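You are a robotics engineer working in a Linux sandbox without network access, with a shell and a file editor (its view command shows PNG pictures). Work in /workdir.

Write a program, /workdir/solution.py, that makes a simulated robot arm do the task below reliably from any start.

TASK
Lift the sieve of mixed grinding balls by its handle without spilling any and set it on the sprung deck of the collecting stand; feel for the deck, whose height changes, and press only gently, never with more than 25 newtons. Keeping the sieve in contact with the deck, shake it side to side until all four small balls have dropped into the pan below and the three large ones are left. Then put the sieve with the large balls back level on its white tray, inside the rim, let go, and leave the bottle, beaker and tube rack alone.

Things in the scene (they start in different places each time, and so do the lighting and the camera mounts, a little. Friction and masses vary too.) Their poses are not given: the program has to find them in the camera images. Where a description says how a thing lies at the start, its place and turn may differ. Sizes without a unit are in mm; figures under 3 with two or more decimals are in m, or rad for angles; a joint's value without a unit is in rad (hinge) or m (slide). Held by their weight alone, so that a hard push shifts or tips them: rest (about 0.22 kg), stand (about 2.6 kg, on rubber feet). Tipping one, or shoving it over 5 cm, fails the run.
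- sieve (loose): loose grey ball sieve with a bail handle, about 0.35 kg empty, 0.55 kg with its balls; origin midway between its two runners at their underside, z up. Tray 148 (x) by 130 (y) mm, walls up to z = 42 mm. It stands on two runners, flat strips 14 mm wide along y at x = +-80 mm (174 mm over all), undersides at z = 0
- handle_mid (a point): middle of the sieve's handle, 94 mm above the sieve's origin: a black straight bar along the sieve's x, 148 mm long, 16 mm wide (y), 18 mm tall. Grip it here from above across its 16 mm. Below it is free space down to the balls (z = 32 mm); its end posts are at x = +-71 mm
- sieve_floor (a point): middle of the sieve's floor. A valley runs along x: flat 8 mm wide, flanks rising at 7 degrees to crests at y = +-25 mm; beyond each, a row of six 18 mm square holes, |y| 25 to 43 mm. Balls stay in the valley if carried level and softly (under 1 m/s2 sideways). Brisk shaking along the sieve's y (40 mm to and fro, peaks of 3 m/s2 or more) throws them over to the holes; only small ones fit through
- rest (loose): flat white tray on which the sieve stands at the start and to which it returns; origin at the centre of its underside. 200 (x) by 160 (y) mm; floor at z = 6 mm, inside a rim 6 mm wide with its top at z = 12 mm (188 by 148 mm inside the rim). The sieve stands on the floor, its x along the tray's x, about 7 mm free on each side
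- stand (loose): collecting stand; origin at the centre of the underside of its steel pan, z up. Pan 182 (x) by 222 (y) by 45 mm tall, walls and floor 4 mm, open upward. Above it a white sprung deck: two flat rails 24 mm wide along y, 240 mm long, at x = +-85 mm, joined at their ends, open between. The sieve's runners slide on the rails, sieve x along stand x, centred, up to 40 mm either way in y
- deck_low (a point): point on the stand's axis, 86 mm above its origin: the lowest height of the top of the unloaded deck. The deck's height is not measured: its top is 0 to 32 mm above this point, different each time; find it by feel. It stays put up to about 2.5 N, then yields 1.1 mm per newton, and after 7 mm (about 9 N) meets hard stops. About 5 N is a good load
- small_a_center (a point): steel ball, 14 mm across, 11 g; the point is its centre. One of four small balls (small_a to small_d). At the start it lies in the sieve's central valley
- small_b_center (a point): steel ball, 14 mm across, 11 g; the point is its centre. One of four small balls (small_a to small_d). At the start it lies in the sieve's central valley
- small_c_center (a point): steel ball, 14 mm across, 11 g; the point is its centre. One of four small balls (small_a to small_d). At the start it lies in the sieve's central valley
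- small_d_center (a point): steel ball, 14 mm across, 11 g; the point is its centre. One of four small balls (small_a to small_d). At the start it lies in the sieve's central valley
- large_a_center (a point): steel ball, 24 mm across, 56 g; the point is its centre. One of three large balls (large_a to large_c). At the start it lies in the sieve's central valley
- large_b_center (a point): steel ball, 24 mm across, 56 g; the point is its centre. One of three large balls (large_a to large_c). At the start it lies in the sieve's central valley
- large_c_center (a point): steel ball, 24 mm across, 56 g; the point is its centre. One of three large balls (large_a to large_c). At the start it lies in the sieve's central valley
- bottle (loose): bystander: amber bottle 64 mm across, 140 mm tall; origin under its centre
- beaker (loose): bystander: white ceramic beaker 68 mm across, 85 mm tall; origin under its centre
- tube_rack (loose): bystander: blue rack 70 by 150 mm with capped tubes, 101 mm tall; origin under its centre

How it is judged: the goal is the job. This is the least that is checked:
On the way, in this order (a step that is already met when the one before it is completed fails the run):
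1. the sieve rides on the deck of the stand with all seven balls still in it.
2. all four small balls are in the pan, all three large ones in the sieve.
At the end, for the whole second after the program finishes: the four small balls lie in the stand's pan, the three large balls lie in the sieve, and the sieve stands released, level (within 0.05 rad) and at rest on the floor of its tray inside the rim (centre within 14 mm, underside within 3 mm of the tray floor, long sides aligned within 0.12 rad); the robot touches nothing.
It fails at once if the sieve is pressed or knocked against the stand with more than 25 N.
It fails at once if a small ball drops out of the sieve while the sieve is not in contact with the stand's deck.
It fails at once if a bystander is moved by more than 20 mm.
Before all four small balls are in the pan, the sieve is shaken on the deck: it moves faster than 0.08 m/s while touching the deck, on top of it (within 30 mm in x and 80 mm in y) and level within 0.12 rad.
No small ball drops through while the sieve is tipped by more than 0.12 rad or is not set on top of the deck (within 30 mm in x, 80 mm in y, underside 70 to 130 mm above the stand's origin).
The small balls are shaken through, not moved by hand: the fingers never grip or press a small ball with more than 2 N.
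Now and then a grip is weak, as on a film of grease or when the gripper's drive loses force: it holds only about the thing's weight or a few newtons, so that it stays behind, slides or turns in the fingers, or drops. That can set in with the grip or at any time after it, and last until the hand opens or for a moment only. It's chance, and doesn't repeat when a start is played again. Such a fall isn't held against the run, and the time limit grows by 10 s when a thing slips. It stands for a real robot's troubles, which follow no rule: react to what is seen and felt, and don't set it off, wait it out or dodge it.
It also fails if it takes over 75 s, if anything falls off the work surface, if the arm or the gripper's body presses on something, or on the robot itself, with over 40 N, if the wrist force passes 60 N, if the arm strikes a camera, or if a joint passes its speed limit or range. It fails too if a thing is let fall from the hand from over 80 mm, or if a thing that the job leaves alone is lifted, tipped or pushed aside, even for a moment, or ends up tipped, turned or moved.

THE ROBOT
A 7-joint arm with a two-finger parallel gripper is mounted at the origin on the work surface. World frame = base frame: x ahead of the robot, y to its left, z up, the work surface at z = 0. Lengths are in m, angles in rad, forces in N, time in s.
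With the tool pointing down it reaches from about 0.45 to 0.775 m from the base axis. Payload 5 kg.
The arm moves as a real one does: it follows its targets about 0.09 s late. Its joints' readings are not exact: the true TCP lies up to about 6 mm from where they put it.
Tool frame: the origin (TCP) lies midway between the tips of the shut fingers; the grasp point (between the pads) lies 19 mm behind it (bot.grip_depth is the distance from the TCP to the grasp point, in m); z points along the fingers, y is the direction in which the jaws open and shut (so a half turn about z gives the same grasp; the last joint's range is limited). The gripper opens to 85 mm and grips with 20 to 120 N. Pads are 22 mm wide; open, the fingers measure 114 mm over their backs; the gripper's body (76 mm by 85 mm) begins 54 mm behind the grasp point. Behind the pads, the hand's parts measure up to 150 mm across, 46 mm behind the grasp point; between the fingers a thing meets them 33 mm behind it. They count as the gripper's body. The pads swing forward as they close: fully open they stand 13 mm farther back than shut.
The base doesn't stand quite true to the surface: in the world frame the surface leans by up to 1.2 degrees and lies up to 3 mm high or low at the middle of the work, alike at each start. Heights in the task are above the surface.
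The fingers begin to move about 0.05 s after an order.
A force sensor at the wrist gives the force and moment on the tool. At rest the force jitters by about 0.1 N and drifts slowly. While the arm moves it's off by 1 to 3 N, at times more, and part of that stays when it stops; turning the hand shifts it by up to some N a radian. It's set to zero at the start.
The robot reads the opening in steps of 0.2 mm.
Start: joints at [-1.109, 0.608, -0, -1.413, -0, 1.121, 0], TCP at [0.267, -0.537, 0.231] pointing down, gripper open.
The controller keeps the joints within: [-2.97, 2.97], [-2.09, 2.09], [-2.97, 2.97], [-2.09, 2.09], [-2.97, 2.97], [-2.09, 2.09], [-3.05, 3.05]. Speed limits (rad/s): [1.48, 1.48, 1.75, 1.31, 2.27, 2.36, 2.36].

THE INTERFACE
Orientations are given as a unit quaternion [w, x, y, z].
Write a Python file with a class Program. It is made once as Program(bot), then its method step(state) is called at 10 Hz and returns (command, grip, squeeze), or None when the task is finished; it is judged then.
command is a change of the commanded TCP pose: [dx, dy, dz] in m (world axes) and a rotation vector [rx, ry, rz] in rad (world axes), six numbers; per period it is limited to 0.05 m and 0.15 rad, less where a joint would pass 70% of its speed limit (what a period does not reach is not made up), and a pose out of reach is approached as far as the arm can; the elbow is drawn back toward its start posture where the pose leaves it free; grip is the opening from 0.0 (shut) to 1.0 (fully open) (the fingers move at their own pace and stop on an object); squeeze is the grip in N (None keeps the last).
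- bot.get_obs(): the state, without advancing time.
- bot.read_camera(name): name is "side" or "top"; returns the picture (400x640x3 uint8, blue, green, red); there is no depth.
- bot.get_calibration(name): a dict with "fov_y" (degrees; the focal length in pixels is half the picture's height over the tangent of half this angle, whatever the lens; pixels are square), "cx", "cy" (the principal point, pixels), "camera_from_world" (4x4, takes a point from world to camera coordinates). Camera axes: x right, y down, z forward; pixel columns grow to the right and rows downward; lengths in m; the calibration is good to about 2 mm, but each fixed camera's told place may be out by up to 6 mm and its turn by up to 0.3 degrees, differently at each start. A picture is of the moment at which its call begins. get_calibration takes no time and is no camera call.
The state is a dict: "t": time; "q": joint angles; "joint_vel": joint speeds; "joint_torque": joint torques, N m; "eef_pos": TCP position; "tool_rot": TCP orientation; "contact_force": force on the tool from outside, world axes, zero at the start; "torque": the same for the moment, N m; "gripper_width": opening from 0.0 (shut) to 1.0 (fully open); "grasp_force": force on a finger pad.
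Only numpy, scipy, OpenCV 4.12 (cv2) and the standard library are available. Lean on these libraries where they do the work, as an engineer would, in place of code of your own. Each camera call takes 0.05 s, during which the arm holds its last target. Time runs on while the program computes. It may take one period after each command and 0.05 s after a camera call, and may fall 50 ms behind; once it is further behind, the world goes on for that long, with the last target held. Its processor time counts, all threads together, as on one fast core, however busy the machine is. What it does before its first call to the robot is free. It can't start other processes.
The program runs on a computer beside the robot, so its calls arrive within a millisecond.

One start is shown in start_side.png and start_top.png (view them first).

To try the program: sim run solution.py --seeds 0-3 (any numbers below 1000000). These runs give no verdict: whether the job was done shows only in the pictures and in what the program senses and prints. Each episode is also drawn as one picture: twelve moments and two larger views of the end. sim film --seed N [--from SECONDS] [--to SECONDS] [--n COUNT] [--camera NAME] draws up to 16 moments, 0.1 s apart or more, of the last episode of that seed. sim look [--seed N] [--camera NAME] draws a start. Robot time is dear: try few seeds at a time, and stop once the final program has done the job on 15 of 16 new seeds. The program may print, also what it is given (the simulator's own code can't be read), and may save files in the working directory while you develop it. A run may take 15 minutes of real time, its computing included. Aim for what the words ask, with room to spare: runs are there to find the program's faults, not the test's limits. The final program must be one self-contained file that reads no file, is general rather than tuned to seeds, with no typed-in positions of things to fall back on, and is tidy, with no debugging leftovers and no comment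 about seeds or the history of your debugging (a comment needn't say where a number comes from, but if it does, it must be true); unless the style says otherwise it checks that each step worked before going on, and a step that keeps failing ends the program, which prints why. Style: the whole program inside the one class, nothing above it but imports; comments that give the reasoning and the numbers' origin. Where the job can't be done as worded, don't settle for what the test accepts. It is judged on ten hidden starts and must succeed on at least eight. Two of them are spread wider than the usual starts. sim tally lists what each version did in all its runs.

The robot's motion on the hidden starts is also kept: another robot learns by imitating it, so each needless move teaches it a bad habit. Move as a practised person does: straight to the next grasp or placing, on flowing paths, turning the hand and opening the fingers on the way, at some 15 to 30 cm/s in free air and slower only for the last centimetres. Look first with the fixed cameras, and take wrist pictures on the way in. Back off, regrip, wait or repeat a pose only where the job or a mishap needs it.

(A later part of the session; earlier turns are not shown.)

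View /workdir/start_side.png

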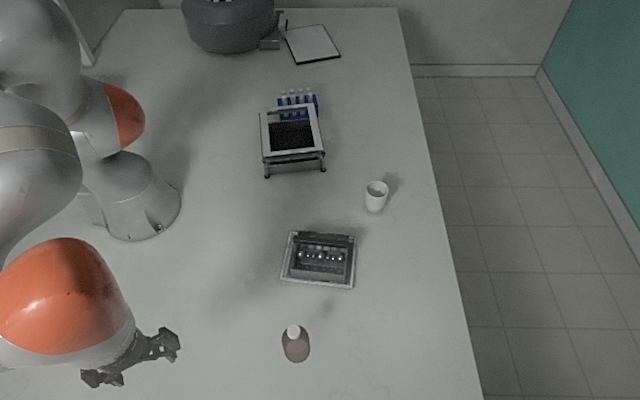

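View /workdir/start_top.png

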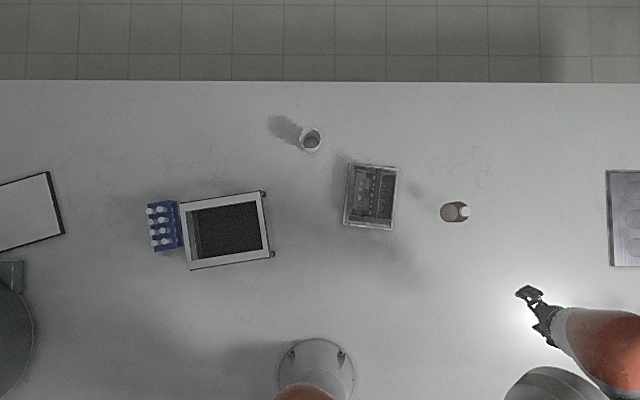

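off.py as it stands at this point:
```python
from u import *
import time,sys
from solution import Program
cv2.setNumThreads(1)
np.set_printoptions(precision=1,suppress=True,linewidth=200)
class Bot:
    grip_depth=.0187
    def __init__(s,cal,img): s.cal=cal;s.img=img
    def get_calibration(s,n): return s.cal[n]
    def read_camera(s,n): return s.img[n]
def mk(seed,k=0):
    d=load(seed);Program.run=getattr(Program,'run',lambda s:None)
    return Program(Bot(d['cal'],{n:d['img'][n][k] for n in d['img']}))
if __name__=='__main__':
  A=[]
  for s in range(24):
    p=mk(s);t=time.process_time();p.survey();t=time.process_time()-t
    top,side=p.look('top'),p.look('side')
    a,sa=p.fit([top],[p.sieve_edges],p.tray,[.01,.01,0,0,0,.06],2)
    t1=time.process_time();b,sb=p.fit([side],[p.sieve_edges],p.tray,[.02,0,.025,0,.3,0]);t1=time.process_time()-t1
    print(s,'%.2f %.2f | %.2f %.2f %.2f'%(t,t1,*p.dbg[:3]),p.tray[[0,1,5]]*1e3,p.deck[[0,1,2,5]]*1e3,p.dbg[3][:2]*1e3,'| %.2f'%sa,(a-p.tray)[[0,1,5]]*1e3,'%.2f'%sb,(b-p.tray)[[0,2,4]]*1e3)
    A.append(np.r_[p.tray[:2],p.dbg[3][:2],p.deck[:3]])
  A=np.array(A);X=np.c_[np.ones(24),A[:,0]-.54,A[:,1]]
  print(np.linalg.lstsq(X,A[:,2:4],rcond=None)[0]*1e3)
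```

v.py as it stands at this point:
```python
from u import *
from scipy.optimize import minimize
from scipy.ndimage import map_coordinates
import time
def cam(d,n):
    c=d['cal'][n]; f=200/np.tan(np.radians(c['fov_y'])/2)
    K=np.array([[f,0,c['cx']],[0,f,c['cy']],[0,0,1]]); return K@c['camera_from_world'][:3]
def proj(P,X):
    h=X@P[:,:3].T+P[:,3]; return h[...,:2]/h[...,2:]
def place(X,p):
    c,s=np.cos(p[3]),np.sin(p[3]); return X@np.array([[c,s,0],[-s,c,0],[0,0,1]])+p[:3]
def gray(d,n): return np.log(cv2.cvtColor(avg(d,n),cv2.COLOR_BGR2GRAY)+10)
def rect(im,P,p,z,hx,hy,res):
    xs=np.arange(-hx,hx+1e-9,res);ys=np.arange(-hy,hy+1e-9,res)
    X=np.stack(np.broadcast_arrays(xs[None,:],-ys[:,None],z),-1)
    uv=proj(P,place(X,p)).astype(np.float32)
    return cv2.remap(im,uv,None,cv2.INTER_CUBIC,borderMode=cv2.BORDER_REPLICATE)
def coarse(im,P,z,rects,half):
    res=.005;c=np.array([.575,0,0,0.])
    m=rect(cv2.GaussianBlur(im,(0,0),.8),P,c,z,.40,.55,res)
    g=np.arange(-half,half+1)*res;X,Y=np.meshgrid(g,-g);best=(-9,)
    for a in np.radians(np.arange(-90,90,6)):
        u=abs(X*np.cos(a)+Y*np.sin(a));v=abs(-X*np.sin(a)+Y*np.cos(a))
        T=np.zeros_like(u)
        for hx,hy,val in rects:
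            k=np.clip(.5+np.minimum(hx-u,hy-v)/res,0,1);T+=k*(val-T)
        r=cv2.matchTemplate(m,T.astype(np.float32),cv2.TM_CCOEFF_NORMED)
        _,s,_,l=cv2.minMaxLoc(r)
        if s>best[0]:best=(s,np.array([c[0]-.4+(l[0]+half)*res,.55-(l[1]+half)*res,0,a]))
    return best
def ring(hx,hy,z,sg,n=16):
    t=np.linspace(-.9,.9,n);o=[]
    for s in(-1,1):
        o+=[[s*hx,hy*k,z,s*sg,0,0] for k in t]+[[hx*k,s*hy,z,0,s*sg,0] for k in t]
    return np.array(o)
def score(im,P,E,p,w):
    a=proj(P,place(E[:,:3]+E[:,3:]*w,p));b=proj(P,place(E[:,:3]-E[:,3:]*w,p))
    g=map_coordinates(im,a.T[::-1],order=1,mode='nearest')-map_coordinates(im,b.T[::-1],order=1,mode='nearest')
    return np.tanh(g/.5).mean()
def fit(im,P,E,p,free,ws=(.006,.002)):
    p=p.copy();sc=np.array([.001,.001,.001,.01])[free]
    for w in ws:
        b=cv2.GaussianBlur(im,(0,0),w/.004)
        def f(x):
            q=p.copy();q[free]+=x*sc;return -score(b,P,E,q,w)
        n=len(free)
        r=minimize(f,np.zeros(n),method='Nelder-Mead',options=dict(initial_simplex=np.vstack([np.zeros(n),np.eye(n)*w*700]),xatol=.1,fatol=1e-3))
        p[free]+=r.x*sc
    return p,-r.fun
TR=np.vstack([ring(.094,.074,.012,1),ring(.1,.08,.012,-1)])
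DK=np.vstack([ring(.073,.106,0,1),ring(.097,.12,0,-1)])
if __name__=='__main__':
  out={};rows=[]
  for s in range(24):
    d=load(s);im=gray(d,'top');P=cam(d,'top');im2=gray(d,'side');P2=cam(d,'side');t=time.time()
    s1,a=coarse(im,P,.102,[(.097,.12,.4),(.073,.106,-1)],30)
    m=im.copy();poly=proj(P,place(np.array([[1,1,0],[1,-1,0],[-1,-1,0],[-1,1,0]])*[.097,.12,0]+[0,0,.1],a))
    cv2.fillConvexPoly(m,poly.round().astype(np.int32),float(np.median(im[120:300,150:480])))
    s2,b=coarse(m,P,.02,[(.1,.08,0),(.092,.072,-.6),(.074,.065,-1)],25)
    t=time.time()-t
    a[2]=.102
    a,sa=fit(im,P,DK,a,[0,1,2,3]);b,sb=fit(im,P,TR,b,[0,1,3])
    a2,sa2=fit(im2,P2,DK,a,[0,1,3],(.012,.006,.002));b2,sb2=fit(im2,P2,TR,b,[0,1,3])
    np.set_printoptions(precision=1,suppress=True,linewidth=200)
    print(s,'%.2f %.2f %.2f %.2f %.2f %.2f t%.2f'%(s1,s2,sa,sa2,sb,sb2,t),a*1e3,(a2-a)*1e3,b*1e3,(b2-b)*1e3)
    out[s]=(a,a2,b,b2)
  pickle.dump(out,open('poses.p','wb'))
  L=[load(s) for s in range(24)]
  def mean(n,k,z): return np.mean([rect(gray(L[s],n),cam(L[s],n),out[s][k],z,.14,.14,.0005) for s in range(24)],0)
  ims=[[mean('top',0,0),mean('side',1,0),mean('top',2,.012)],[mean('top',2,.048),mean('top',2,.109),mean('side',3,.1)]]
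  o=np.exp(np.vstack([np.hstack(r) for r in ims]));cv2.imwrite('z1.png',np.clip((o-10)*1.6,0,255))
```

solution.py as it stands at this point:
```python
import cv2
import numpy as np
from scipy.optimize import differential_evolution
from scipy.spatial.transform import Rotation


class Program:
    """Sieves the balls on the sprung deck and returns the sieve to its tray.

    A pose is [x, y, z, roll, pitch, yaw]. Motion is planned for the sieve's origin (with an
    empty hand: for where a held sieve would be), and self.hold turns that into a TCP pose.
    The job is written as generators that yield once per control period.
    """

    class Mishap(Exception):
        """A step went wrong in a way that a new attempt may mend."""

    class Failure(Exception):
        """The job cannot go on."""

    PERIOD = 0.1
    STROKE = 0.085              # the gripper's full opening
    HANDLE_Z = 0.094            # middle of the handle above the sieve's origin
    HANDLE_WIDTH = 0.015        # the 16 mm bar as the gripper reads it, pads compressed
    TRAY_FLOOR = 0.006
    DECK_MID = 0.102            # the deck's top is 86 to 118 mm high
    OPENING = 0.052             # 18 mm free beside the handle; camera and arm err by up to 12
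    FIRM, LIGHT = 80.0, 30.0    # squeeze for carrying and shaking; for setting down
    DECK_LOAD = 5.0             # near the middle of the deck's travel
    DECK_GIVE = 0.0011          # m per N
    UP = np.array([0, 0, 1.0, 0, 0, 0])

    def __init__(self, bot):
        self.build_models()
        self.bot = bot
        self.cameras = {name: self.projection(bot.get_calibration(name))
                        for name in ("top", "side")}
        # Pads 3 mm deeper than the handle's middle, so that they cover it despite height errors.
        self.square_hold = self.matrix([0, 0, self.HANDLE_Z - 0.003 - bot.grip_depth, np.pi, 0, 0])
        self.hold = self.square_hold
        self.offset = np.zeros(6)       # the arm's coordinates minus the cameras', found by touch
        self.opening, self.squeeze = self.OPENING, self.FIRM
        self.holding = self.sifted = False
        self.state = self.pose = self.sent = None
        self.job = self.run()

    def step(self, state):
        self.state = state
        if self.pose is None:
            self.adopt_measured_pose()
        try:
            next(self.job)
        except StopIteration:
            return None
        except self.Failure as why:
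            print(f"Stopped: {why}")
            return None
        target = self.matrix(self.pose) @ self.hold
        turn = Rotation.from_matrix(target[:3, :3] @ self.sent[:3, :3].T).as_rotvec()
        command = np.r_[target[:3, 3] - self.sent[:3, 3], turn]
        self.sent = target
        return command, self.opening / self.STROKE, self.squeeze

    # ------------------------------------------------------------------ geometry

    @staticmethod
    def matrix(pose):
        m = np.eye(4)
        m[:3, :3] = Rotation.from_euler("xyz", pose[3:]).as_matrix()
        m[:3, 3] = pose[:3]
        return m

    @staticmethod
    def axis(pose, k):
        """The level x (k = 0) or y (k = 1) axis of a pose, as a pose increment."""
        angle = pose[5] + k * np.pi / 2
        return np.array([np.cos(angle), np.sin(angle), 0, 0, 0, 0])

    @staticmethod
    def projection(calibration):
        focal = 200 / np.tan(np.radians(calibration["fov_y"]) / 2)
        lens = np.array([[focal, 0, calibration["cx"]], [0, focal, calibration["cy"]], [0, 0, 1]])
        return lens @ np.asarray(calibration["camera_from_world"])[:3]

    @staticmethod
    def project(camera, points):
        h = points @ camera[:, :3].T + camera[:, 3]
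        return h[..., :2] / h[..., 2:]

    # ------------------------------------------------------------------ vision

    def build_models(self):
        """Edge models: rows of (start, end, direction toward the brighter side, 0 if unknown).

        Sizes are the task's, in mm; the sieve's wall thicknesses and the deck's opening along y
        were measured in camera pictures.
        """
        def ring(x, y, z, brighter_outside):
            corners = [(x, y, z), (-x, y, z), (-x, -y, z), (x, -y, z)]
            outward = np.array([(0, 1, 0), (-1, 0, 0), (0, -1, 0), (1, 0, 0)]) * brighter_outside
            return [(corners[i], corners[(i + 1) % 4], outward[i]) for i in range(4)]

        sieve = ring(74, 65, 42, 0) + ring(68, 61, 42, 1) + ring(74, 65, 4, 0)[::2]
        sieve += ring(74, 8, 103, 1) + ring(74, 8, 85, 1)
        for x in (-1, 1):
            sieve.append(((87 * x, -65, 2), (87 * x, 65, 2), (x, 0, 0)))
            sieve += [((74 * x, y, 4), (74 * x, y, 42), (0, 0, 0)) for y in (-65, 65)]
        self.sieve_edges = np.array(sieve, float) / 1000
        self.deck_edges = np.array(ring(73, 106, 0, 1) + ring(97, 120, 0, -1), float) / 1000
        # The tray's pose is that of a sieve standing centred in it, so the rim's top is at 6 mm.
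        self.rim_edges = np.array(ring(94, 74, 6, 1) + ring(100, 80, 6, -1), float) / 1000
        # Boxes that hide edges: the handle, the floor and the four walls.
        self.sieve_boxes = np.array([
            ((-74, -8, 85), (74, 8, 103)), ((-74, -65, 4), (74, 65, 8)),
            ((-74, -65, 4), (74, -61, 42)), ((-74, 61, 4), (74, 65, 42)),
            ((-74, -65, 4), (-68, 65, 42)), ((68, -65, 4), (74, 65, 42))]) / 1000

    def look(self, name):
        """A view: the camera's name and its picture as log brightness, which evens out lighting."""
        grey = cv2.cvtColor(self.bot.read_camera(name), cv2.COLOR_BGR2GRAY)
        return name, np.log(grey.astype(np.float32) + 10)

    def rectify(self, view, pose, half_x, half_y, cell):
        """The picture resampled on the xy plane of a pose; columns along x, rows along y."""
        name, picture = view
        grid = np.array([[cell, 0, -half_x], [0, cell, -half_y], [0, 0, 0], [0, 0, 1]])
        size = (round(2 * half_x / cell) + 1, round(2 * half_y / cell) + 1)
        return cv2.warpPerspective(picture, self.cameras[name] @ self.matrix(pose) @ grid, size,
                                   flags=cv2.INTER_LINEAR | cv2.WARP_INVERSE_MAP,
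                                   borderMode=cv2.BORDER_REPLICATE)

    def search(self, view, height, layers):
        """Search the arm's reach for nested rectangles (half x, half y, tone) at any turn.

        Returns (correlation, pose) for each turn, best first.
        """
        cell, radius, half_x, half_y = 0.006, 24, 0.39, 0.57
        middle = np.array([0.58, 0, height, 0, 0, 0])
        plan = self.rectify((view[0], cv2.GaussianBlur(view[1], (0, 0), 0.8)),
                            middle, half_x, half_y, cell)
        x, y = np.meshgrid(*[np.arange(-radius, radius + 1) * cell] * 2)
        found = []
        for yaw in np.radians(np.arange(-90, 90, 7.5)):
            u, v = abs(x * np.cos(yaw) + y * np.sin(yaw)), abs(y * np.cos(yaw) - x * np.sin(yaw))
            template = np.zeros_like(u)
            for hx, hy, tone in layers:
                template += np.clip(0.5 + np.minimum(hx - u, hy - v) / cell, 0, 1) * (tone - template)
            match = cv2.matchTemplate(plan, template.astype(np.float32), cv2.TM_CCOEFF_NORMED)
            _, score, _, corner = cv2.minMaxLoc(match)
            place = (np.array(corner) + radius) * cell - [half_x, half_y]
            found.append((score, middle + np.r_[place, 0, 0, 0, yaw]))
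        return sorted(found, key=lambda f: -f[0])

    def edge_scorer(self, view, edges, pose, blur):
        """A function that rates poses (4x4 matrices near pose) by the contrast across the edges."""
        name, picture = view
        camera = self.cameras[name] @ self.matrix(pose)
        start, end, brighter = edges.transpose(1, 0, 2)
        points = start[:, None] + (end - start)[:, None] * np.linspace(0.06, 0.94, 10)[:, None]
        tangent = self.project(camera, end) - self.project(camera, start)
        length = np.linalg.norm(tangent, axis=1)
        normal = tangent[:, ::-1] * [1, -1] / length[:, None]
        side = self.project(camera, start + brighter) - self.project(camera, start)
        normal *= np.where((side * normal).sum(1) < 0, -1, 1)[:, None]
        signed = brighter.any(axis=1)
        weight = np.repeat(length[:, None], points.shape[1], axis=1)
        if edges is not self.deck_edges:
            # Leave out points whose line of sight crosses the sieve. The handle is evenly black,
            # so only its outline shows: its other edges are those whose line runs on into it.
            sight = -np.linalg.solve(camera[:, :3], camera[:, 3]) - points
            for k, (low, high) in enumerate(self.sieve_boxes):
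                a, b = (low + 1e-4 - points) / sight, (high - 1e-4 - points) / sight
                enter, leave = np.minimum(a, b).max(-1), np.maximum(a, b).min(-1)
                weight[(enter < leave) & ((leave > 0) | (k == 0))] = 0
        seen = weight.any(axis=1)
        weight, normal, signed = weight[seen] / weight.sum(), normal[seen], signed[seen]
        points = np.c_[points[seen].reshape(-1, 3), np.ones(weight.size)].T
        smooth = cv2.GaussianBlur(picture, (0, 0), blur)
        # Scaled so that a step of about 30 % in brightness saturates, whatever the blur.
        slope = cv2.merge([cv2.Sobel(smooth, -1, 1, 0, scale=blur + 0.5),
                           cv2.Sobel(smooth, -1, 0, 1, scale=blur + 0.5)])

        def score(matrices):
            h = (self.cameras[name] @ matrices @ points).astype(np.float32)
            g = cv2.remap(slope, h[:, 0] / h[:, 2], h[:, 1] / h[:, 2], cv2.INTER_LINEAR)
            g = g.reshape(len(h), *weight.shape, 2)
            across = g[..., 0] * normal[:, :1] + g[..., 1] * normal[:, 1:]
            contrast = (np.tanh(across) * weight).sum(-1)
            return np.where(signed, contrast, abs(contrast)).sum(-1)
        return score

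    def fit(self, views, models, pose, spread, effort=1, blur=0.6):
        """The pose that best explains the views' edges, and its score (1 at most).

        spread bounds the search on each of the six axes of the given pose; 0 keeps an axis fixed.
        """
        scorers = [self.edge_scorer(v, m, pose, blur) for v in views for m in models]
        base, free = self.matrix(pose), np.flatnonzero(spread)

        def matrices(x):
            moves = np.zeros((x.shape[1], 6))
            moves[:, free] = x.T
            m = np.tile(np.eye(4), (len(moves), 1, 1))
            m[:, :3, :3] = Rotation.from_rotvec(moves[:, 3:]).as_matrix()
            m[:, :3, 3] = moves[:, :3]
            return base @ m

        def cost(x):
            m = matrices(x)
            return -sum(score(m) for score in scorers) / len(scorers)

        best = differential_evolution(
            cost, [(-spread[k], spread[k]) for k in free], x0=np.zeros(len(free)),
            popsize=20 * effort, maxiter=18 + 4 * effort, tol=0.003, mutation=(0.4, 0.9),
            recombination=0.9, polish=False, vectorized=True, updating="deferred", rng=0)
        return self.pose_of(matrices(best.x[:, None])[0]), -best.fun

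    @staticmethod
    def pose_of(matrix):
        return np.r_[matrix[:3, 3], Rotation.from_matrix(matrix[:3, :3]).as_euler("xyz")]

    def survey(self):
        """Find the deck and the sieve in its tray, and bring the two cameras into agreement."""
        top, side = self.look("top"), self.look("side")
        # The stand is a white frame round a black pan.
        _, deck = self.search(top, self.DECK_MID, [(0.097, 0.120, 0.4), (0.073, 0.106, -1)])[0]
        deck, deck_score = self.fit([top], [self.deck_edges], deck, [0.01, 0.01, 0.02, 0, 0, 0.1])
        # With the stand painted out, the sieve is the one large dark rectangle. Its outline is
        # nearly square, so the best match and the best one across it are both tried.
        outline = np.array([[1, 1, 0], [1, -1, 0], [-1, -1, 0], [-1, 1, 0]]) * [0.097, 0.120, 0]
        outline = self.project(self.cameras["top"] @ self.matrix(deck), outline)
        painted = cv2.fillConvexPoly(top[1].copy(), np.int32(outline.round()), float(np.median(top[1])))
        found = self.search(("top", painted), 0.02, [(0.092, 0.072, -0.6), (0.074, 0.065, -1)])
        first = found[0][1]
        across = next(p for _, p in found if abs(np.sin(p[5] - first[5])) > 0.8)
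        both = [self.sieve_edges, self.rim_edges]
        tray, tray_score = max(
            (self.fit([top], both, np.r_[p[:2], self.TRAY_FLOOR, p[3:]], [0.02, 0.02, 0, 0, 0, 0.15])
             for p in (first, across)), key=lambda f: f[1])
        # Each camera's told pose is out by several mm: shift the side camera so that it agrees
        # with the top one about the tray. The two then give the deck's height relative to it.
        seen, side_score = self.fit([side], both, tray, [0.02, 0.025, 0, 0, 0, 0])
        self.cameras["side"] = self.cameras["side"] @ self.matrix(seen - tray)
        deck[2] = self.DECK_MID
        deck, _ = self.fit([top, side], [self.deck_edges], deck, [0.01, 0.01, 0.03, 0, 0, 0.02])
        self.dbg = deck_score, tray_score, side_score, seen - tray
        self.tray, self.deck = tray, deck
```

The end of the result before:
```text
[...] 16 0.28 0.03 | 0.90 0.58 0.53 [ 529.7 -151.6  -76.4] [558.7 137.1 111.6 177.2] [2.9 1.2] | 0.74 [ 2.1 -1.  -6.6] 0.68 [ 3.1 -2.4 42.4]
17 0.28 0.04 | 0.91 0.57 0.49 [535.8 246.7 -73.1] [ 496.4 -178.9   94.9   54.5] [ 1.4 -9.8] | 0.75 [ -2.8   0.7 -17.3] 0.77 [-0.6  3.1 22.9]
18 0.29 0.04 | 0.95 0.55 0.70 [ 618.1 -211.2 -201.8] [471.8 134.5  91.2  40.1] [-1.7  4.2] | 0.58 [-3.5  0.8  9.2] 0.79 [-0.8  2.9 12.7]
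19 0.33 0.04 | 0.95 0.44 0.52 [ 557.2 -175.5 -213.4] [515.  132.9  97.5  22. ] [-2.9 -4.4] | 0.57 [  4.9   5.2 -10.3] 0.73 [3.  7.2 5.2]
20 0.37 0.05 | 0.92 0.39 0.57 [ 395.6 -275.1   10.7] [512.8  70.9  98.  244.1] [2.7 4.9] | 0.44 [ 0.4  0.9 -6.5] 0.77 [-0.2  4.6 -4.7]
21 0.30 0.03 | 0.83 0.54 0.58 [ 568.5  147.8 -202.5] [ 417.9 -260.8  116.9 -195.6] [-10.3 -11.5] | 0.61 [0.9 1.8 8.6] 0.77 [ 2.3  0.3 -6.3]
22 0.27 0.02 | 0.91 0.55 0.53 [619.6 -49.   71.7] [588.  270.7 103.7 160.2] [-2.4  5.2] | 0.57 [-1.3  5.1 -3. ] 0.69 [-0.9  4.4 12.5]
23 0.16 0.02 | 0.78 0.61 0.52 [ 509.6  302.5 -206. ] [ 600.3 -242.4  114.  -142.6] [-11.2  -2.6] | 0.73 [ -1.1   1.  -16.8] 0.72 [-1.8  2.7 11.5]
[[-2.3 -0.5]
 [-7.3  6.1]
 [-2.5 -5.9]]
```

```bash
cd /workdir; python3 - <<'E'
s=open('solution.py').read()
i=s.index("        both = [self.sieve_edges")
s=s[:i]+'''        tray, _ = max((self.fit([top], [self.sieve_edges, self.rim_edges],
                                np.r_[p[:2], self.TRAY_FLOOR, p[3:]], [0.02, 0.02, 0, 0, 0, 0.15])
                       for p in (first, across)), key=lambda f: f[1])
        # The sieve starts a few mm off the middle of its tray.
        sieve, sieve_score = self.fit([top], [self.sieve_edges], tray, [0.009, 0.009, 0, 0, 0, 0.05])
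        tray, tray_score = self.fit([top], [self.rim_edges], tray, [0.007, 0.007, 0, 0, 0, 0.05])
        # Each camera's told pose is out by several mm: shift the side camera so that it agrees
        # with the top one about the sieve. The two then give the deck's height relative to it.
        seen, side_score = self.fit([side], [self.sieve_edges], sieve, [0.02, 0.025, 0, 0, 0, 0])
        self.cameras["side"] = self.cameras["side"] @ self.matrix(seen - sieve)
        deck[2] = self.DECK_MID
        deck, _ = self.fit([top, side], [self.deck_edges], deck, [0.01, 0.01, 0.03, 0, 0, 0.02])
        self.dbg = deck_score, tray_score, sieve_score, side_score, seen - sieve
        self.tray, self.deck = tray, deck
        return sieve
'''
open('solution.py','w').write(s)
E
cat > off2.py <<'E'
from off import *
def draw(p,img,name,items,c,r=42,k=4):
    P=p.cameras[name];c=p.project(P,c);o=crop(img.astype(np.float32),*c,r=r,k=k,g=1.4)
    for edges,pose,col in items:
      for a,b,_ in edges:
        q=p.project(P@p.matrix(pose),np.array([a,b]));q=((q-c+r)*k-.5)
        cv2.line(o,tuple(np.int32(q[0]*16)),tuple(np.int32(q[1]*16)),col,1,cv2.LINE_AA,4)
    return o
if __name__=='__main__':
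  T=[];S=[]
  for s in range(24):
    p=mk(s);sv=p.survey();side=p.look('side')
    r,sr=p.fit([side],[p.rim_edges],p.tray,[.008,.008,0,0,0,0])
    q=mk(s,1);sv2=q.survey()
    print(s,'%.2f %.2f %.2f %.2f'%p.dbg[:4],'shift',p.dbg[4][:2]*1e3,'sieve-tray',(sv-p.tray)[[0,1,5]]*1e3,'side rim %.2f'%sr,(r-p.tray)[:2]*1e3,'deck %.1f'%(p.deck[2]*1e3),'rep',(sv2-sv)[:2]*1e3,(q.tray-p.tray)[:2]*1e3,(q.deck-p.deck)[:3]*1e3)
    it=[(p.sieve_edges[[4,5,6,7,10,11,12,13]],sv,(0,0,255)),(p.rim_edges[4:],p.tray,(0,200,0))]
    T.append(draw(p,p.bot.img['top'],'top',it,sv[:3]+[0,0,.03],40));S.append(draw(p,p.bot.img['side'],'side',it,sv[:3]+[0,0,.03],40))
  cv2.imwrite('z1.png',np.vstack([np.hstack(T[i:i+6]) for i in range(0,24,6)]))
  cv2.imwrite('z2.png',np.vstack([np.hstack(S[i:i+6]) for i in range(0,24,6)]))
E
OMP_NUM_THREADS=1 python3 off2.py
```

View /workdir/z1.png

View /workdir/z2.png

```text
0 0.93 0.70 0.73 0.78 shift [-8.9 -2.7] sieve-tray [4.4 5.  6. ] side rim 0.48 [ 0.3 -0.1] deck 95.0 rep [0.2 0.2] [-0.2 -0. ] [ 0.5 -0.3 -0.3]
1 0.83 0.36 0.70 0.60 shift [  2.6 -12.1] sieve-tray [ -3.7   0.2 -15.4] side rim 0.55 [ 1.8 -0.2] deck 98.4 rep [-2.  -0.5] [-0.1  0. ] [-0.8 -0.2 -0.7]
2 0.90 0.66 0.72 0.72 shift [-1.2  3.2] sieve-tray [ 0.3 -1.4 -1.2] side rim 0.50 [-0.5 -3.7] deck 104.0 rep [-0.  -0.1] [0.1 0. ] [-0.1 -0.1  0.3]
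3 0.97 0.33 0.56 0.73 shift [1.4 3.8] sieve-tray [-6.   4.  24.1] side rim 0.55 [-0.4  1. ] deck 104.0 rep [-0.   0.6] [ 0.  -0.2] [-0.1 -0.5  1. ]
4 0.80 0.53 0.61 0.66 shift [-1.5  4.6] sieve-tray [-0.2  0.9 -9.6] side rim 0.43 [-1.7 -7.2] deck 85.9 rep [ 0.  -0.2] [ 0.1 -0.3] [0.2 0.2 0.6]
5 0.96 0.67 0.73 0.81 shift [1.5 2.4] sieve-tray [5.  0.9 2.3] side rim 0.62 [-1.4 -2. ] deck 103.6 rep [-0.4  0.2] [ 0.  -0.1] [-0.   0.1  0.3]
6 0.86 0.52 0.68 0.79 shift [7.  5.6] sieve-tray [ -4.4  -0.5 -22.7] side rim 0.33 [-0.2 -2.4] deck 89.2 rep [-0.  -0.1] [0.  0.2] [-0.1 -0.  -0. ]
7 0.96 0.50 0.49 0.69 shift [-1.3  5.4] sieve-tray [-2.4  0.6 -4.7] side rim 0.53 [-1.9 -1.1] deck 84.7 rep [0. 0.] [-0.2  0. ] [-0.   0.  -0.6]
8 0.81 0.56 0.66 0.72 shift [-2.  -3.8] sieve-tray [ -1.   -2.9 -10.1] side rim 0.36 [ 0.2 -5.4] deck 109.8 rep [0.1 0.1] [-0.1  0. ] [ 0.1 -0.2 -0.1]
9 0.93 0.55 0.66 0.52 shift [8.2 4.1] sieve-tray [  0.8   1.5 -19.7] side rim 0.32 [ 5.5 -0.1] deck 92.1 rep [0.1 0.1] [0.  0.1] [ 0.7  0.1 -2.3]
10 0.92 0.56 0.59 0.69 shift [-2.8  7.5] sieve-tray [ 3.6  6.3 19.4] side rim 0.41 [-1.4  0.3] deck 107.0 rep [ 0.1 -0.1] [-0.  -0.1] [ 0.1 -0.   0.2]
11 0.87 0.65 0.65 0.70 shift [ 5.5 -0.5] sieve-tray [  2.6   4.9 -13.8] side rim 0.52 [0.1 1.7] deck 101.3 rep [-0.4 -0.2] [-0.1  0.1] [-0.1 -0.4  0.1]
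12 0.90 0.42 0.69 0.65 shift [-5.4 -0.3] sieve-tray [ 3.4 -4.7 -0.9] side rim 0.50 [-0.8 -0.9] deck 102.2 rep [ 0.2 -0.1] [0. 0.] [ 0.2 -0.  -0.1]
13 0.97 0.46 0.63 0.67 shift [-7.6  4.7] sieve-tray [  4.6  -2.6 -41.8] side rim 0.61 [-2.4 -3.9] deck 102.8 rep [0.  0.1] [0. 0.] [ 0.  -0.3  0.5]
14 0.98 0.65 0.77 0.71 shift [-1.5 -4.1] sieve-tray [3.2 1.8 1.7] side rim 0.69 [ 2.8 -2.1] deck 98.2 rep [-0.1 -0.1] [0.1 0. ] [-0.  -0.2  0.4]
15 0.85 0.39 0.63 0.73 shift [ 1. -3.] sieve-tray [4.1 2.1 0.2] side rim 0.41 [-3.4 -1.5] deck 88.2 rep [ 0.1 -0. ] [-0.1  0.1] [ 0.1  0.1 -0.5]
16 0.90 0.57 0.74 0.67 shift [5.1 0. ] sieve-tray [ 4.  -2.  -4.4] side rim 0.51 [-0.6  0.7] deck 112.3 rep [-0.1  0.1] [ 0.  -0.1] [-0.1  0.1  0.1]
17 0.91 0.61 0.75 0.75 shift [ 4.2 -7.3] sieve-tray [ -5.1   1.4 -17.4] side rim 0.34 [-1.9 -3. ] deck 93.1 rep [0. 0.] [0.  0.1] [0.1 0.3 0.1]
18 0.95 0.60 0.58 0.80 shift [1.3 5.2] sieve-tray [-3.9  1.1 20.4] side rim 0.69 [-3.  -1.6] deck 88.9 rep [-0.1 -0.2] [-0.1 -0.3] [ 0.  -0.1 -0. ]
19 0.95 0.65 0.57 0.74 shift [-4.6 -6.3] sieve-tray [ 5.3  5.9 -6.6] side rim 0.60 [1.3 1.1] deck 99.1 rep [-0.2  0.1] [-0.   0.2] [-0.2  0.2  0.4]
20 0.92 0.36 0.44 0.77 shift [1.1 5.7] sieve-tray [  0.6   0.9 -11.5] side rim 0.52 [ 1.8 -3. ] deck 96.9 rep [-0.6  0.2] [ 0.  -0.1] [-0.5  0.2 -0.6]
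21 0.83 0.51 0.61 0.77 shift [ -9.2 -13.6] sieve-tray [ 1.1  1.6 19.3] side rim 0.42 [-1.2  2.6] deck 119.5 rep [-0.3  0. ] [0.1 0. ] [-0.1 -0.1 -0.2]
22 0.91 0.69 0.57 0.69 shift [-1.6  3.2] sieve-tray [-1.8  5.9 -0.3] side rim 0.52 [-0.9  0.9] deck 105.5 rep [-0.2 -0.1] [0.  0.1] [-0.7 -0.3  0.3]
23 0.78 0.53 0.73 0.71 shift [-10.7  -0.2] sieve-tray [ -1.8   1.  -22.5] side rim 0.38 [-0.8 -2.9] deck 112.0 rep [-0.2 -0.5] [-0.1 -0.2] [-0.2 -0.5 -0.6]
```

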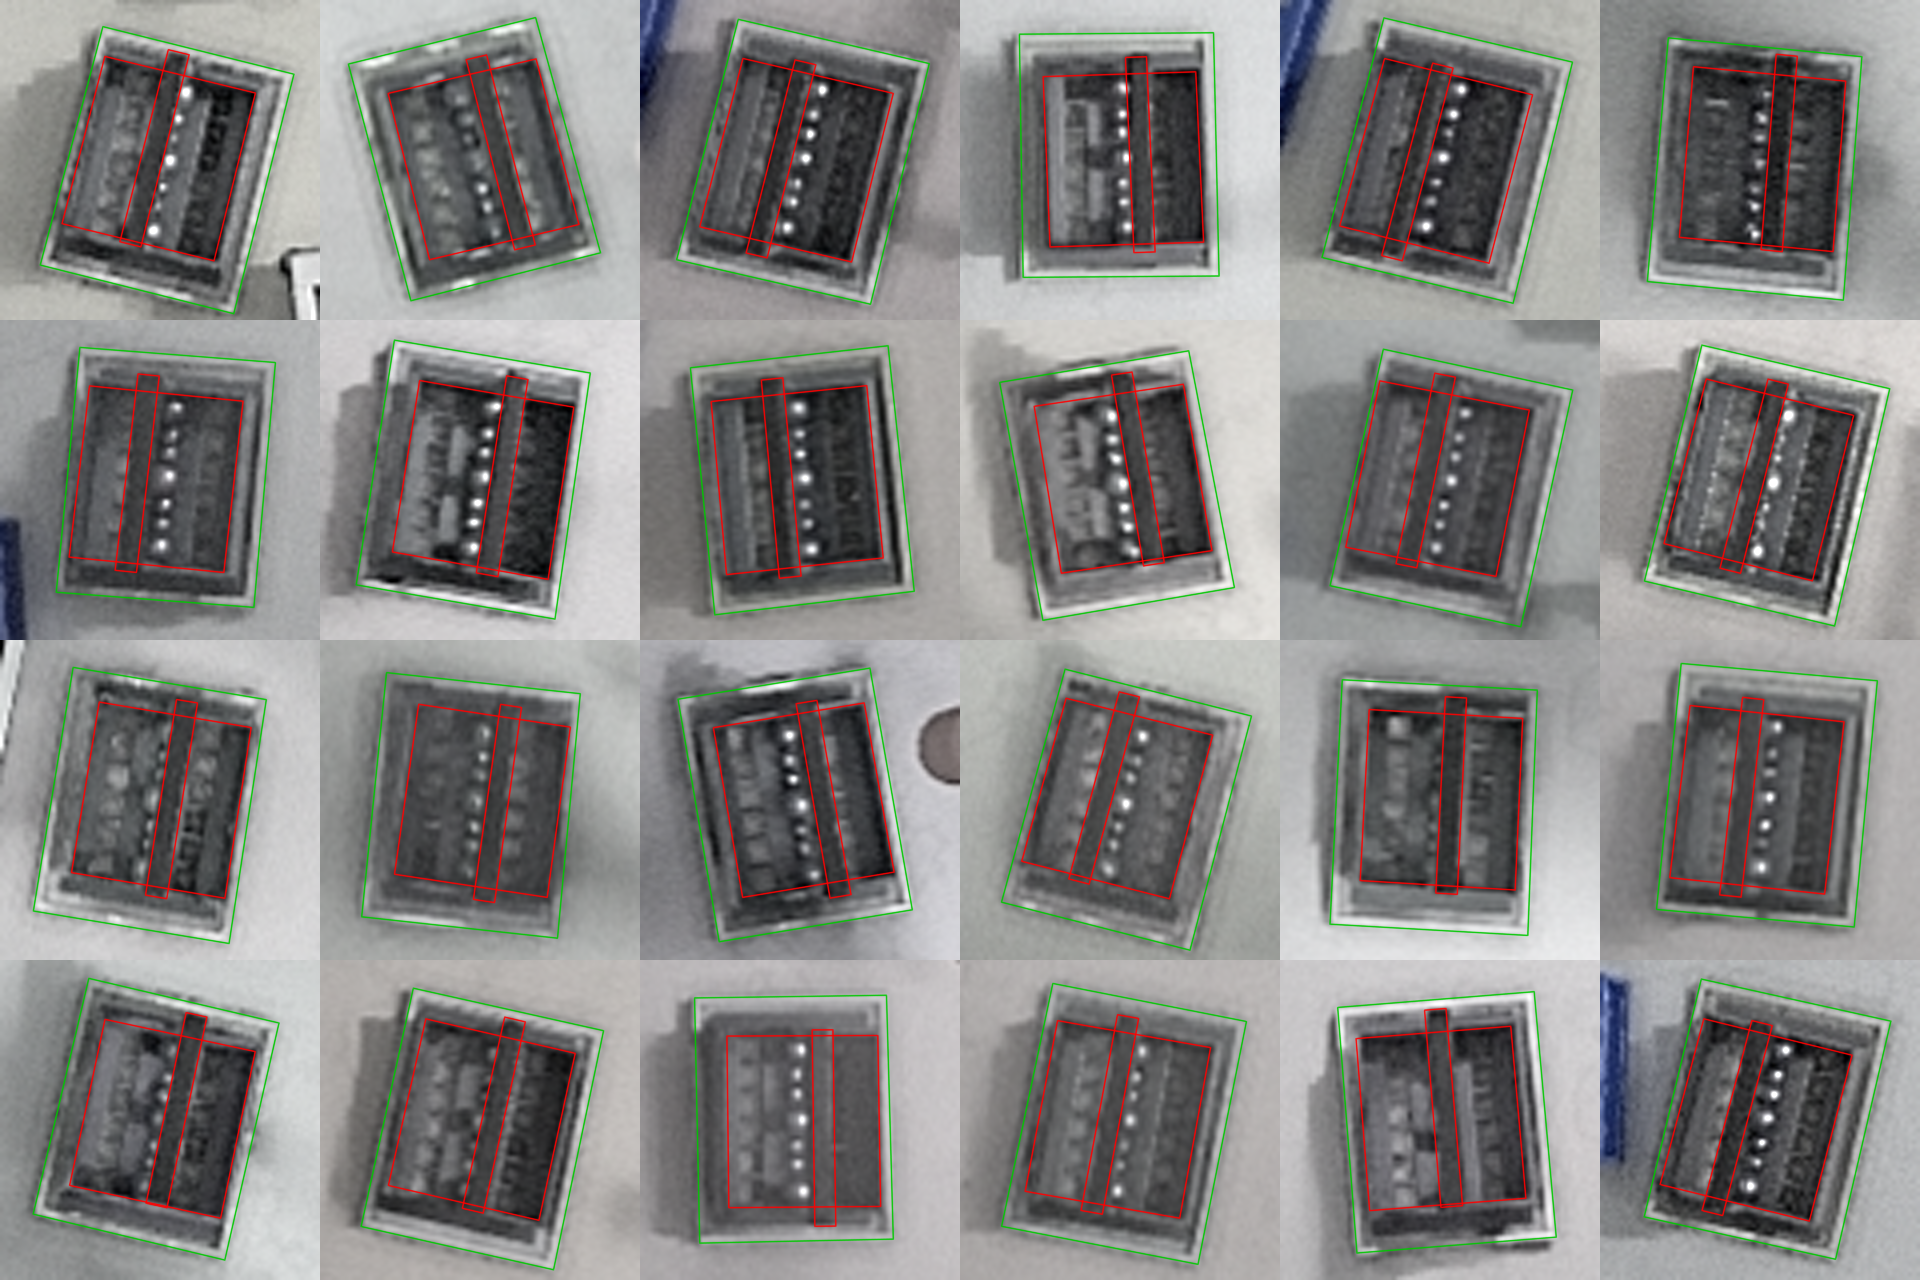

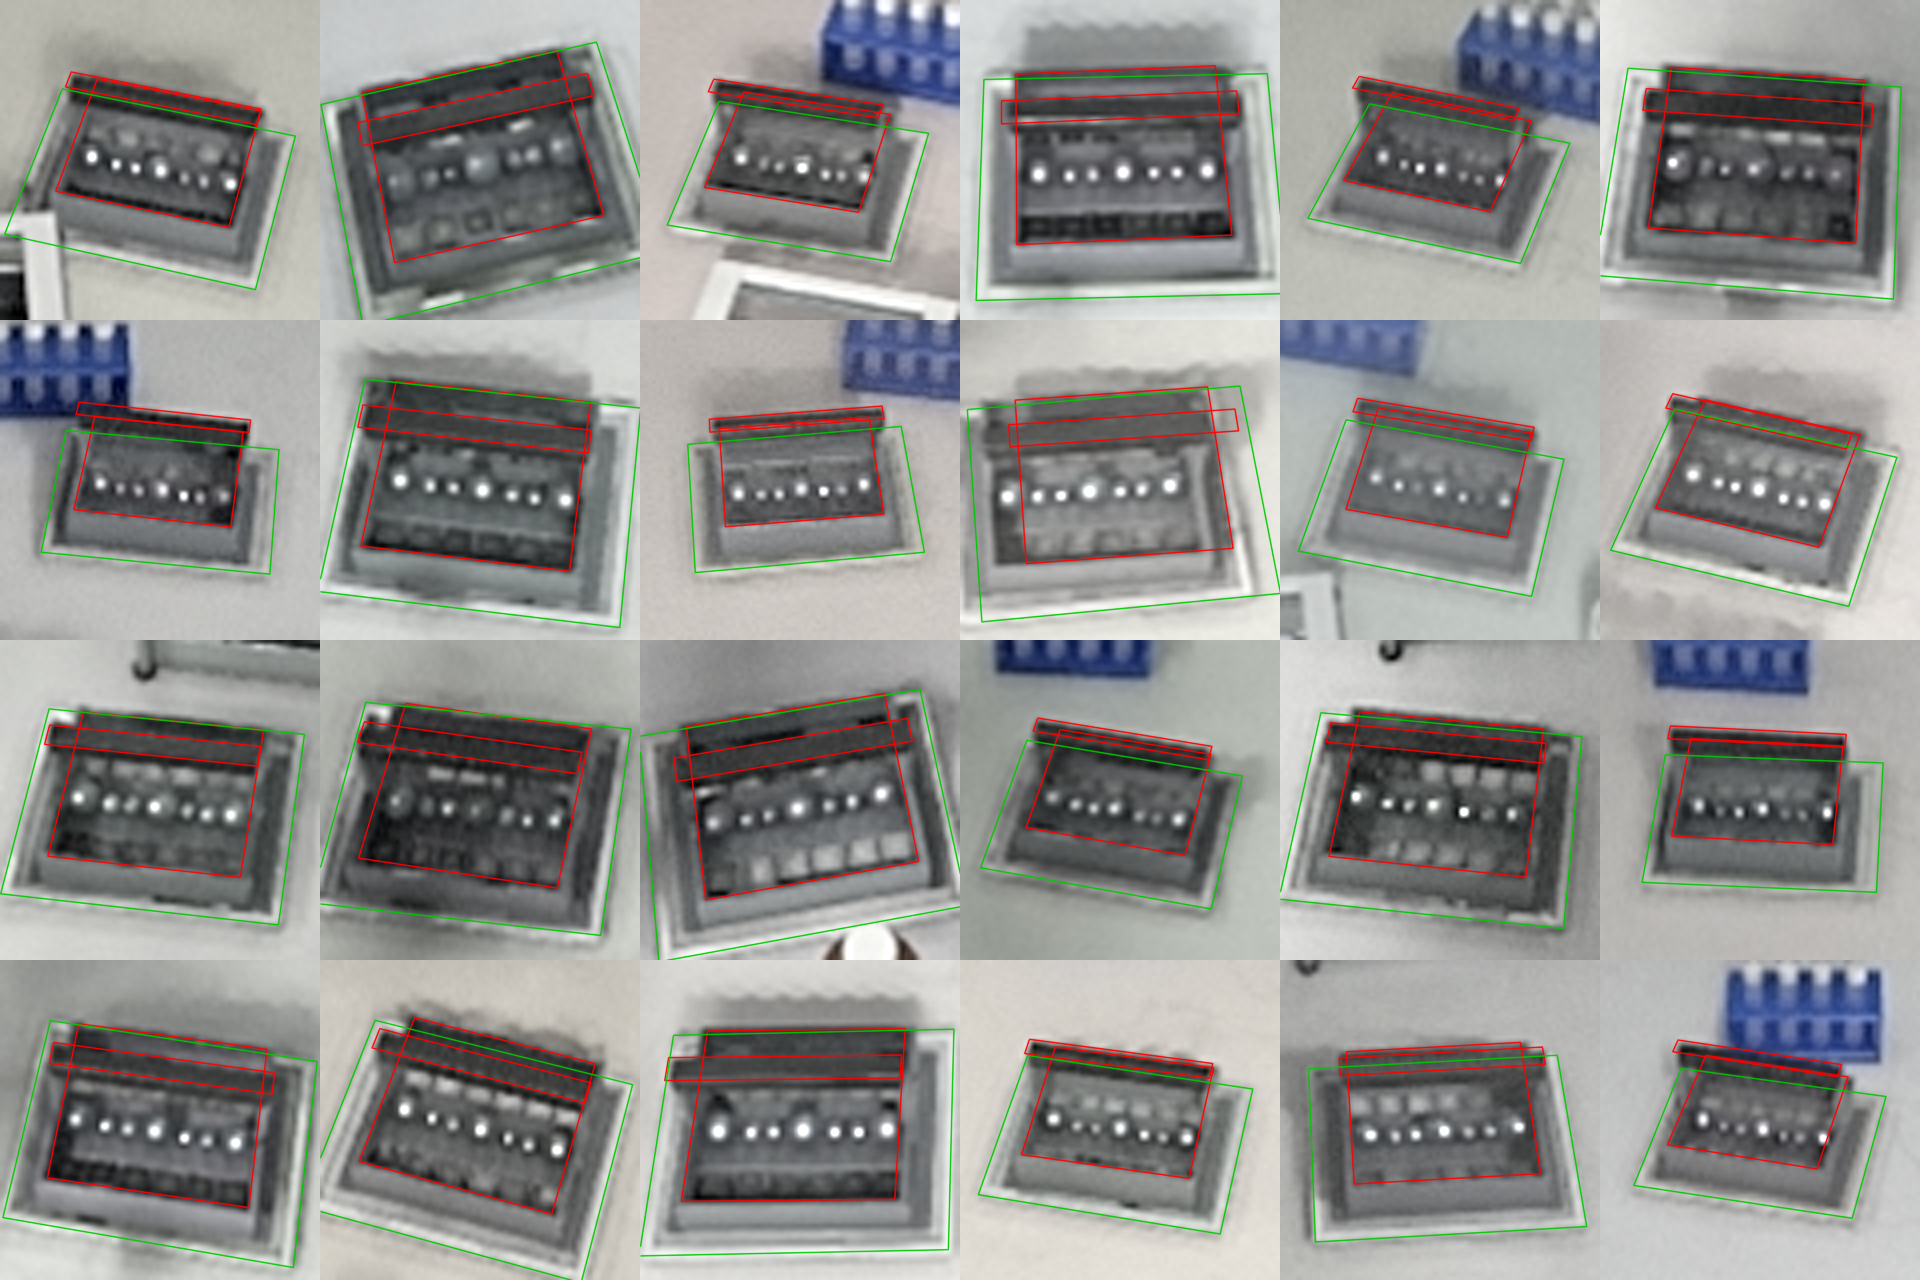

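```bash
cd /workdir; python3 - <<'E'
s=open('solution.py').read()
a=s.index("        best = differential_evolution(");b=s.index("        return self.pose_of(matrices")
s=s[:a]+'''        # Parallel edges make many local optima, so start from the best of a dense scatter.
        reach = np.asarray(spread)[free]
        scatter = (2 * qmc.Halton(len(free), rng=0).random(400 * effort) - 1) * reach
        scatter[0] = 0
        best = differential_evolution(
            cost, np.c_[-reach, reach], init=scatter[np.argsort(cost(scatter.T))[:30 * effort]],
            maxiter=12 + 6 * effort, tol=0.003, mutation=(0.4, 0.9), recombination=0.9,
            polish=False, vectorized=True, updating="deferred", rng=0)
'''+s[b:]
s=s.replace("import Rotation\n","import Rotation\nfrom scipy.stats import qmc\n")
open('solution.py','w').write(s)
E
cat > off3.py <<'E'
from off import *
L=[]
for s in range(24):
    p=mk(s);t=time.process_time();sv=p.survey();t=time.process_time()-t;top,side=p.look('top'),p.look('side')
    r,sr=p.fit([side],[p.rim_edges],p.tray,[.008,.008,0,0,0,0])
    print(s,'%.2f'%t,'%.2f %.2f %.2f %.2f'%p.dbg[:4],p.dbg[4][:2]*1e3,(r-p.tray)[:2]*1e3)
    a=p.fit([top,side],[p.sieve_edges],sv,[.003,.003,.004,.04,.04,.02],2)[0]
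    L.append((p,top,side,a))
print(np.mean([l[3] for l in L],0)*1e3,np.std([l[3] for l in L],0)*1e3)
# per-edge offset profile
E0=L[0][0].sieve_edges
for k in range(len(E0)):
  e=E0[k];t=e[1]-e[0];n=np.array([0,1,0]) if abs(t[0])>0 else np.array([1,0,0])
  for vi in(1,2):
    o=[]
    for d in np.arange(-6,7,1.5):
        ee=e.copy();ee[:2]+=n*d/1e3;v=[]
        for l in L:
            p=l[0]
            try:
                w=p.edge_scorer(l[vi],e[None],l[3],.6);m=p.matrix(l[3])@p.matrix(np.r_[n*d/1e3,0,0,0]);v.append(w(m[None])[0])
            except Exception: pass
        o.append(np.mean(v) if v else np.nan)
    if v: print(k,e[:2].ravel()*1e3,'top side'.split()[vi-1],len(v),np.round(np.array(o)*100).astype(int))
E
OMP_NUM_THREADS=1 python3 off3.py 2>/dev/null
```

```text
0 0.29 0.93 0.70 0.73 0.78 [-9.1 -2.4] [ 0.8 -0.1]
1 0.32 0.83 0.36 0.70 0.60 [  2.6 -12. ] [ 1.9 -0.1]
2 0.32 0.90 0.66 0.72 0.72 [-0.9  3.4] [-0.8 -3.7]
3 0.26 0.97 0.33 0.56 0.74 [1.5 3.5] [-0.5  1.3]
4 0.38 0.80 0.53 0.61 0.65 [-3.9 -2.3] [ 0.8 -0.1]
5 0.38 0.96 0.67 0.73 0.81 [1.8 2.3] [-1.8 -1.7]
6 0.28 0.86 0.52 0.67 0.79 [ 7.2 10.5] [-0.7 -7.1]
7 0.28 0.96 0.50 0.49 0.69 [-1.2  4.8] [-2.  -0.8]
8 0.31 0.81 0.56 0.66 0.72 [-2.  -3.7] [ 0.3 -5.5]
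9 0.34 0.93 0.55 0.66 0.60 [-9.8  2.2] [-0.1 -1. ]
10 0.39 0.92 0.56 0.59 0.69 [-2.9  8. ] [-1.3  0. ]
11 0.27 0.87 0.65 0.65 0.70 [ 5.4 -0.2] [0.2 1.7]
12 0.29 0.90 0.42 0.69 0.65 [-5.3 -0.2] [-0.6 -1. ]
13 0.28 0.97 0.46 0.63 0.67 [-7.4  4.5] [-2.7 -3.7]
14 0.28 0.98 0.65 0.77 0.71 [-1.6 -4.2] [ 3.1 -2.1]
15 0.38 0.85 0.39 0.63 0.73 [ 1.1 -2.9] [-3.4 -1.4]
16 0.28 0.90 0.57 0.73 0.67 [ 5.4 -0.2] [-0.6  1.4]
17 0.30 0.90 0.61 0.75 0.75 [ 4.3 -7.4] [-1.9 -3.1]
18 0.33 0.95 0.60 0.58 0.79 [1.4 5.3] [-3.  -1.8]
19 0.32 0.95 0.45 0.57 0.74 [-4.7 -6.5] [1.2 1.4]
20 0.38 0.92 0.36 0.44 0.77 [0.7 5.8] [ 2.4 -2.9]
21 0.34 0.83 0.51 0.61 0.77 [ -9.5 -13.7] [-0.9  2.5]
22 0.28 0.91 0.69 0.57 0.69 [-1.5  3.2] [-0.8  0.9]
23 0.33 0.78 0.53 0.73 0.71 [-10.9  -0.8] [-0.8 -2.3]
[543.3 -14.7   5.9 -15.4   2.3 -93. ] [ 60.3 219.1   1.3  20.7  11.8 139.4]
0 [ 74.  65.  42. -74.  65.  42.] top 24 [37 45 53 54 55 43 42 38 38]
0 [ 74.  65.  42. -74.  65.  42.] side 19 [75 88 92 92 89 81 66 46 29]
1 [-74.  65.  42. -74. -65.  42.] top 24 [25 21 30 46 58 57 44 49 53]
1 [-74.  65.  42. -74. -65.  42.] side 24 [54 51 53 58 63 61 58 62 69]
2 [-74. -65.  42.  74. -65.  42.] top 24 [45 47 61 83 95 92 92 84 72]
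2 [-74. -65.  42.  74. -65.  42.] side 24 [20 20 35 61 78 85 86 79 64]
3 [ 74. -65.  42.  74.  65.  42.] top 24 [75 71 66 64 56 34 23 33 54]
3 [ 74. -65.  42.  74.  65.  42.] side 24 [58 60 53 57 51 36 24 17 22]
4 [ 68.  61.  42. -68.  61.  42.] top 24 [-20 -13  -2  10  23  35  39  32  20]
4 [ 68.  61.  42. -68.  61.  42.] side 15 [-1 22 52 77 87 89 89 85 74]
5 [-68.  61.  42. -68. -61.  42.] top 24 [-29 -11  22  48  54  39  11 -20 -42]
5 [-68.  61.  42. -68. -61.  42.] side 24 [30 33 43 60 69 65 47 21  0]
6 [-68. -61.  42.  68. -61.  42.] top 24 [49 69 76 88 90 65 40 13 -4]
6 [-68. -61.  42.  68. -61.  42.] side 24 [ 52  74  84  87  82  64  34   2 -18]
7 [ 68. -61.  42.  68.  61.  42.] top 24 [-39 -13  23  62  77  71  56  41  27]
7 [ 68. -61.  42.  68.  61.  42.] side 24 [-25 -13  10  33  53  57  42  23   7]
8 [ 74.  65.   4. -74.  65.   4.] top 12 [49 45 41 43 52 45 31 28 42]
9 [-74. -65.   4.  74. -65.   4.] top 11 [70 59 54 61 78 68 70 75 82]
9 [-74. -65.   4.  74. -65.   4.] side 24 [67 60 64 66 62 50 33 26 36]
10 [ 74.   8. 103. -74.   8. 103.] top 11 [19 34 48 57 61 51 34 23 12]
10 [ 74.   8. 103. -74.   8. 103.] side 24 [40 50 54 58 63 61 53 41 25]
11 [-74.   8. 103. -74.  -8. 103.] top 18 [39 28 29 35 41 43 38 26  4]
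11 [-74.   8. 103. -74.  -8. 103.] side 24 [20 36 58 76 83 85 84 75 59]
12 [-74.  -8. 103.  74.  -8. 103.] top 13 [-41 -32 -11  28  54  61  60  45  23]
13 [ 74.  -8. 103.  74.   8. 103.] top 24 [ 1 25 51 72 84 86 83 70 51]
13 [ 74.  -8. 103.  74.   8. 103.] side 14 [11 23 49 70 82 84 76 59 42]
14 [ 74.   8.  85. -74.   8.  85.] top 13 [  6  45  68  73  66  33 -10 -31 -41]
15 [-74.   8.  85. -74.  -8.  85.] top 15 [-18 -29 -24 -10  11  24  32  36  33]
15 [-74.   8.  85. -74.  -8.  85.] side 4 [ 2  1 -1  0 18 44 67 74 67]
16 [-74.  -8.  85.  74.  -8.  85.] top 11 [-7 11 26 35 45 48 47 41 33]
16 [-74.  -8.  85.  74.  -8.  85.] side 24 [12 31 55 73 80 80 67 41 17]
17 [74. -8. 85. 74.  8. 85.] top 2 [-1 32 61 74 78 76 62 40 23]
17 [74. -8. 85. 74.  8. 85.] side 19 [62 77 83 78 62 41 19 12 14]
18 [-87. -65.   2. -87.  65.   2.] top 24 [51 70 85 90 89 81 65 39 12]
18 [-87. -65.   2. -87.  65.   2.] side 24 [50 65 76 80 79 69 46 23 10]
19 [-74. -65.   4. -74. -65.  42.] top 21 [32 32 42 46 53 61 55 56 60]
19 [-74. -65.   4. -74. -65.  42.] side 24 [52 42 35 40 45 43 38 28 17]
20 [-74.  65.   4. -74.  65.  42.] top 20 [38 37 34 37 41 44 45 46 40]
20 [-74.  65.   4. -74.  65.  42.] side 3 [21 31 41 49 52 42 40 44 36]
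21 [ 87. -65.   2.  87.  65.   2.] top 24 [10 22 46 69 83 88 87 80 65]
21 [ 87. -65.   2.  87.  65.   2.] side 24 [18 38 61 80 87 89 84 71 51]
22 [ 74. -65.   4.  74. -65.  42.] top 13 [50 46 45 51 52 47 42 32 29]
22 [ 74. -65.   4.  74. -65.  42.] side 24 [ 6 15 28 43 52 53 41 32 30]
23 [74. 65.  4. 74. 65. 42.] top 15 [40 45 49 57 61 62 58 52 53]
23 [74. 65.  4. 74. 65. 42.] side 17 [69 73 72 70 66 60 49 35 21]
```

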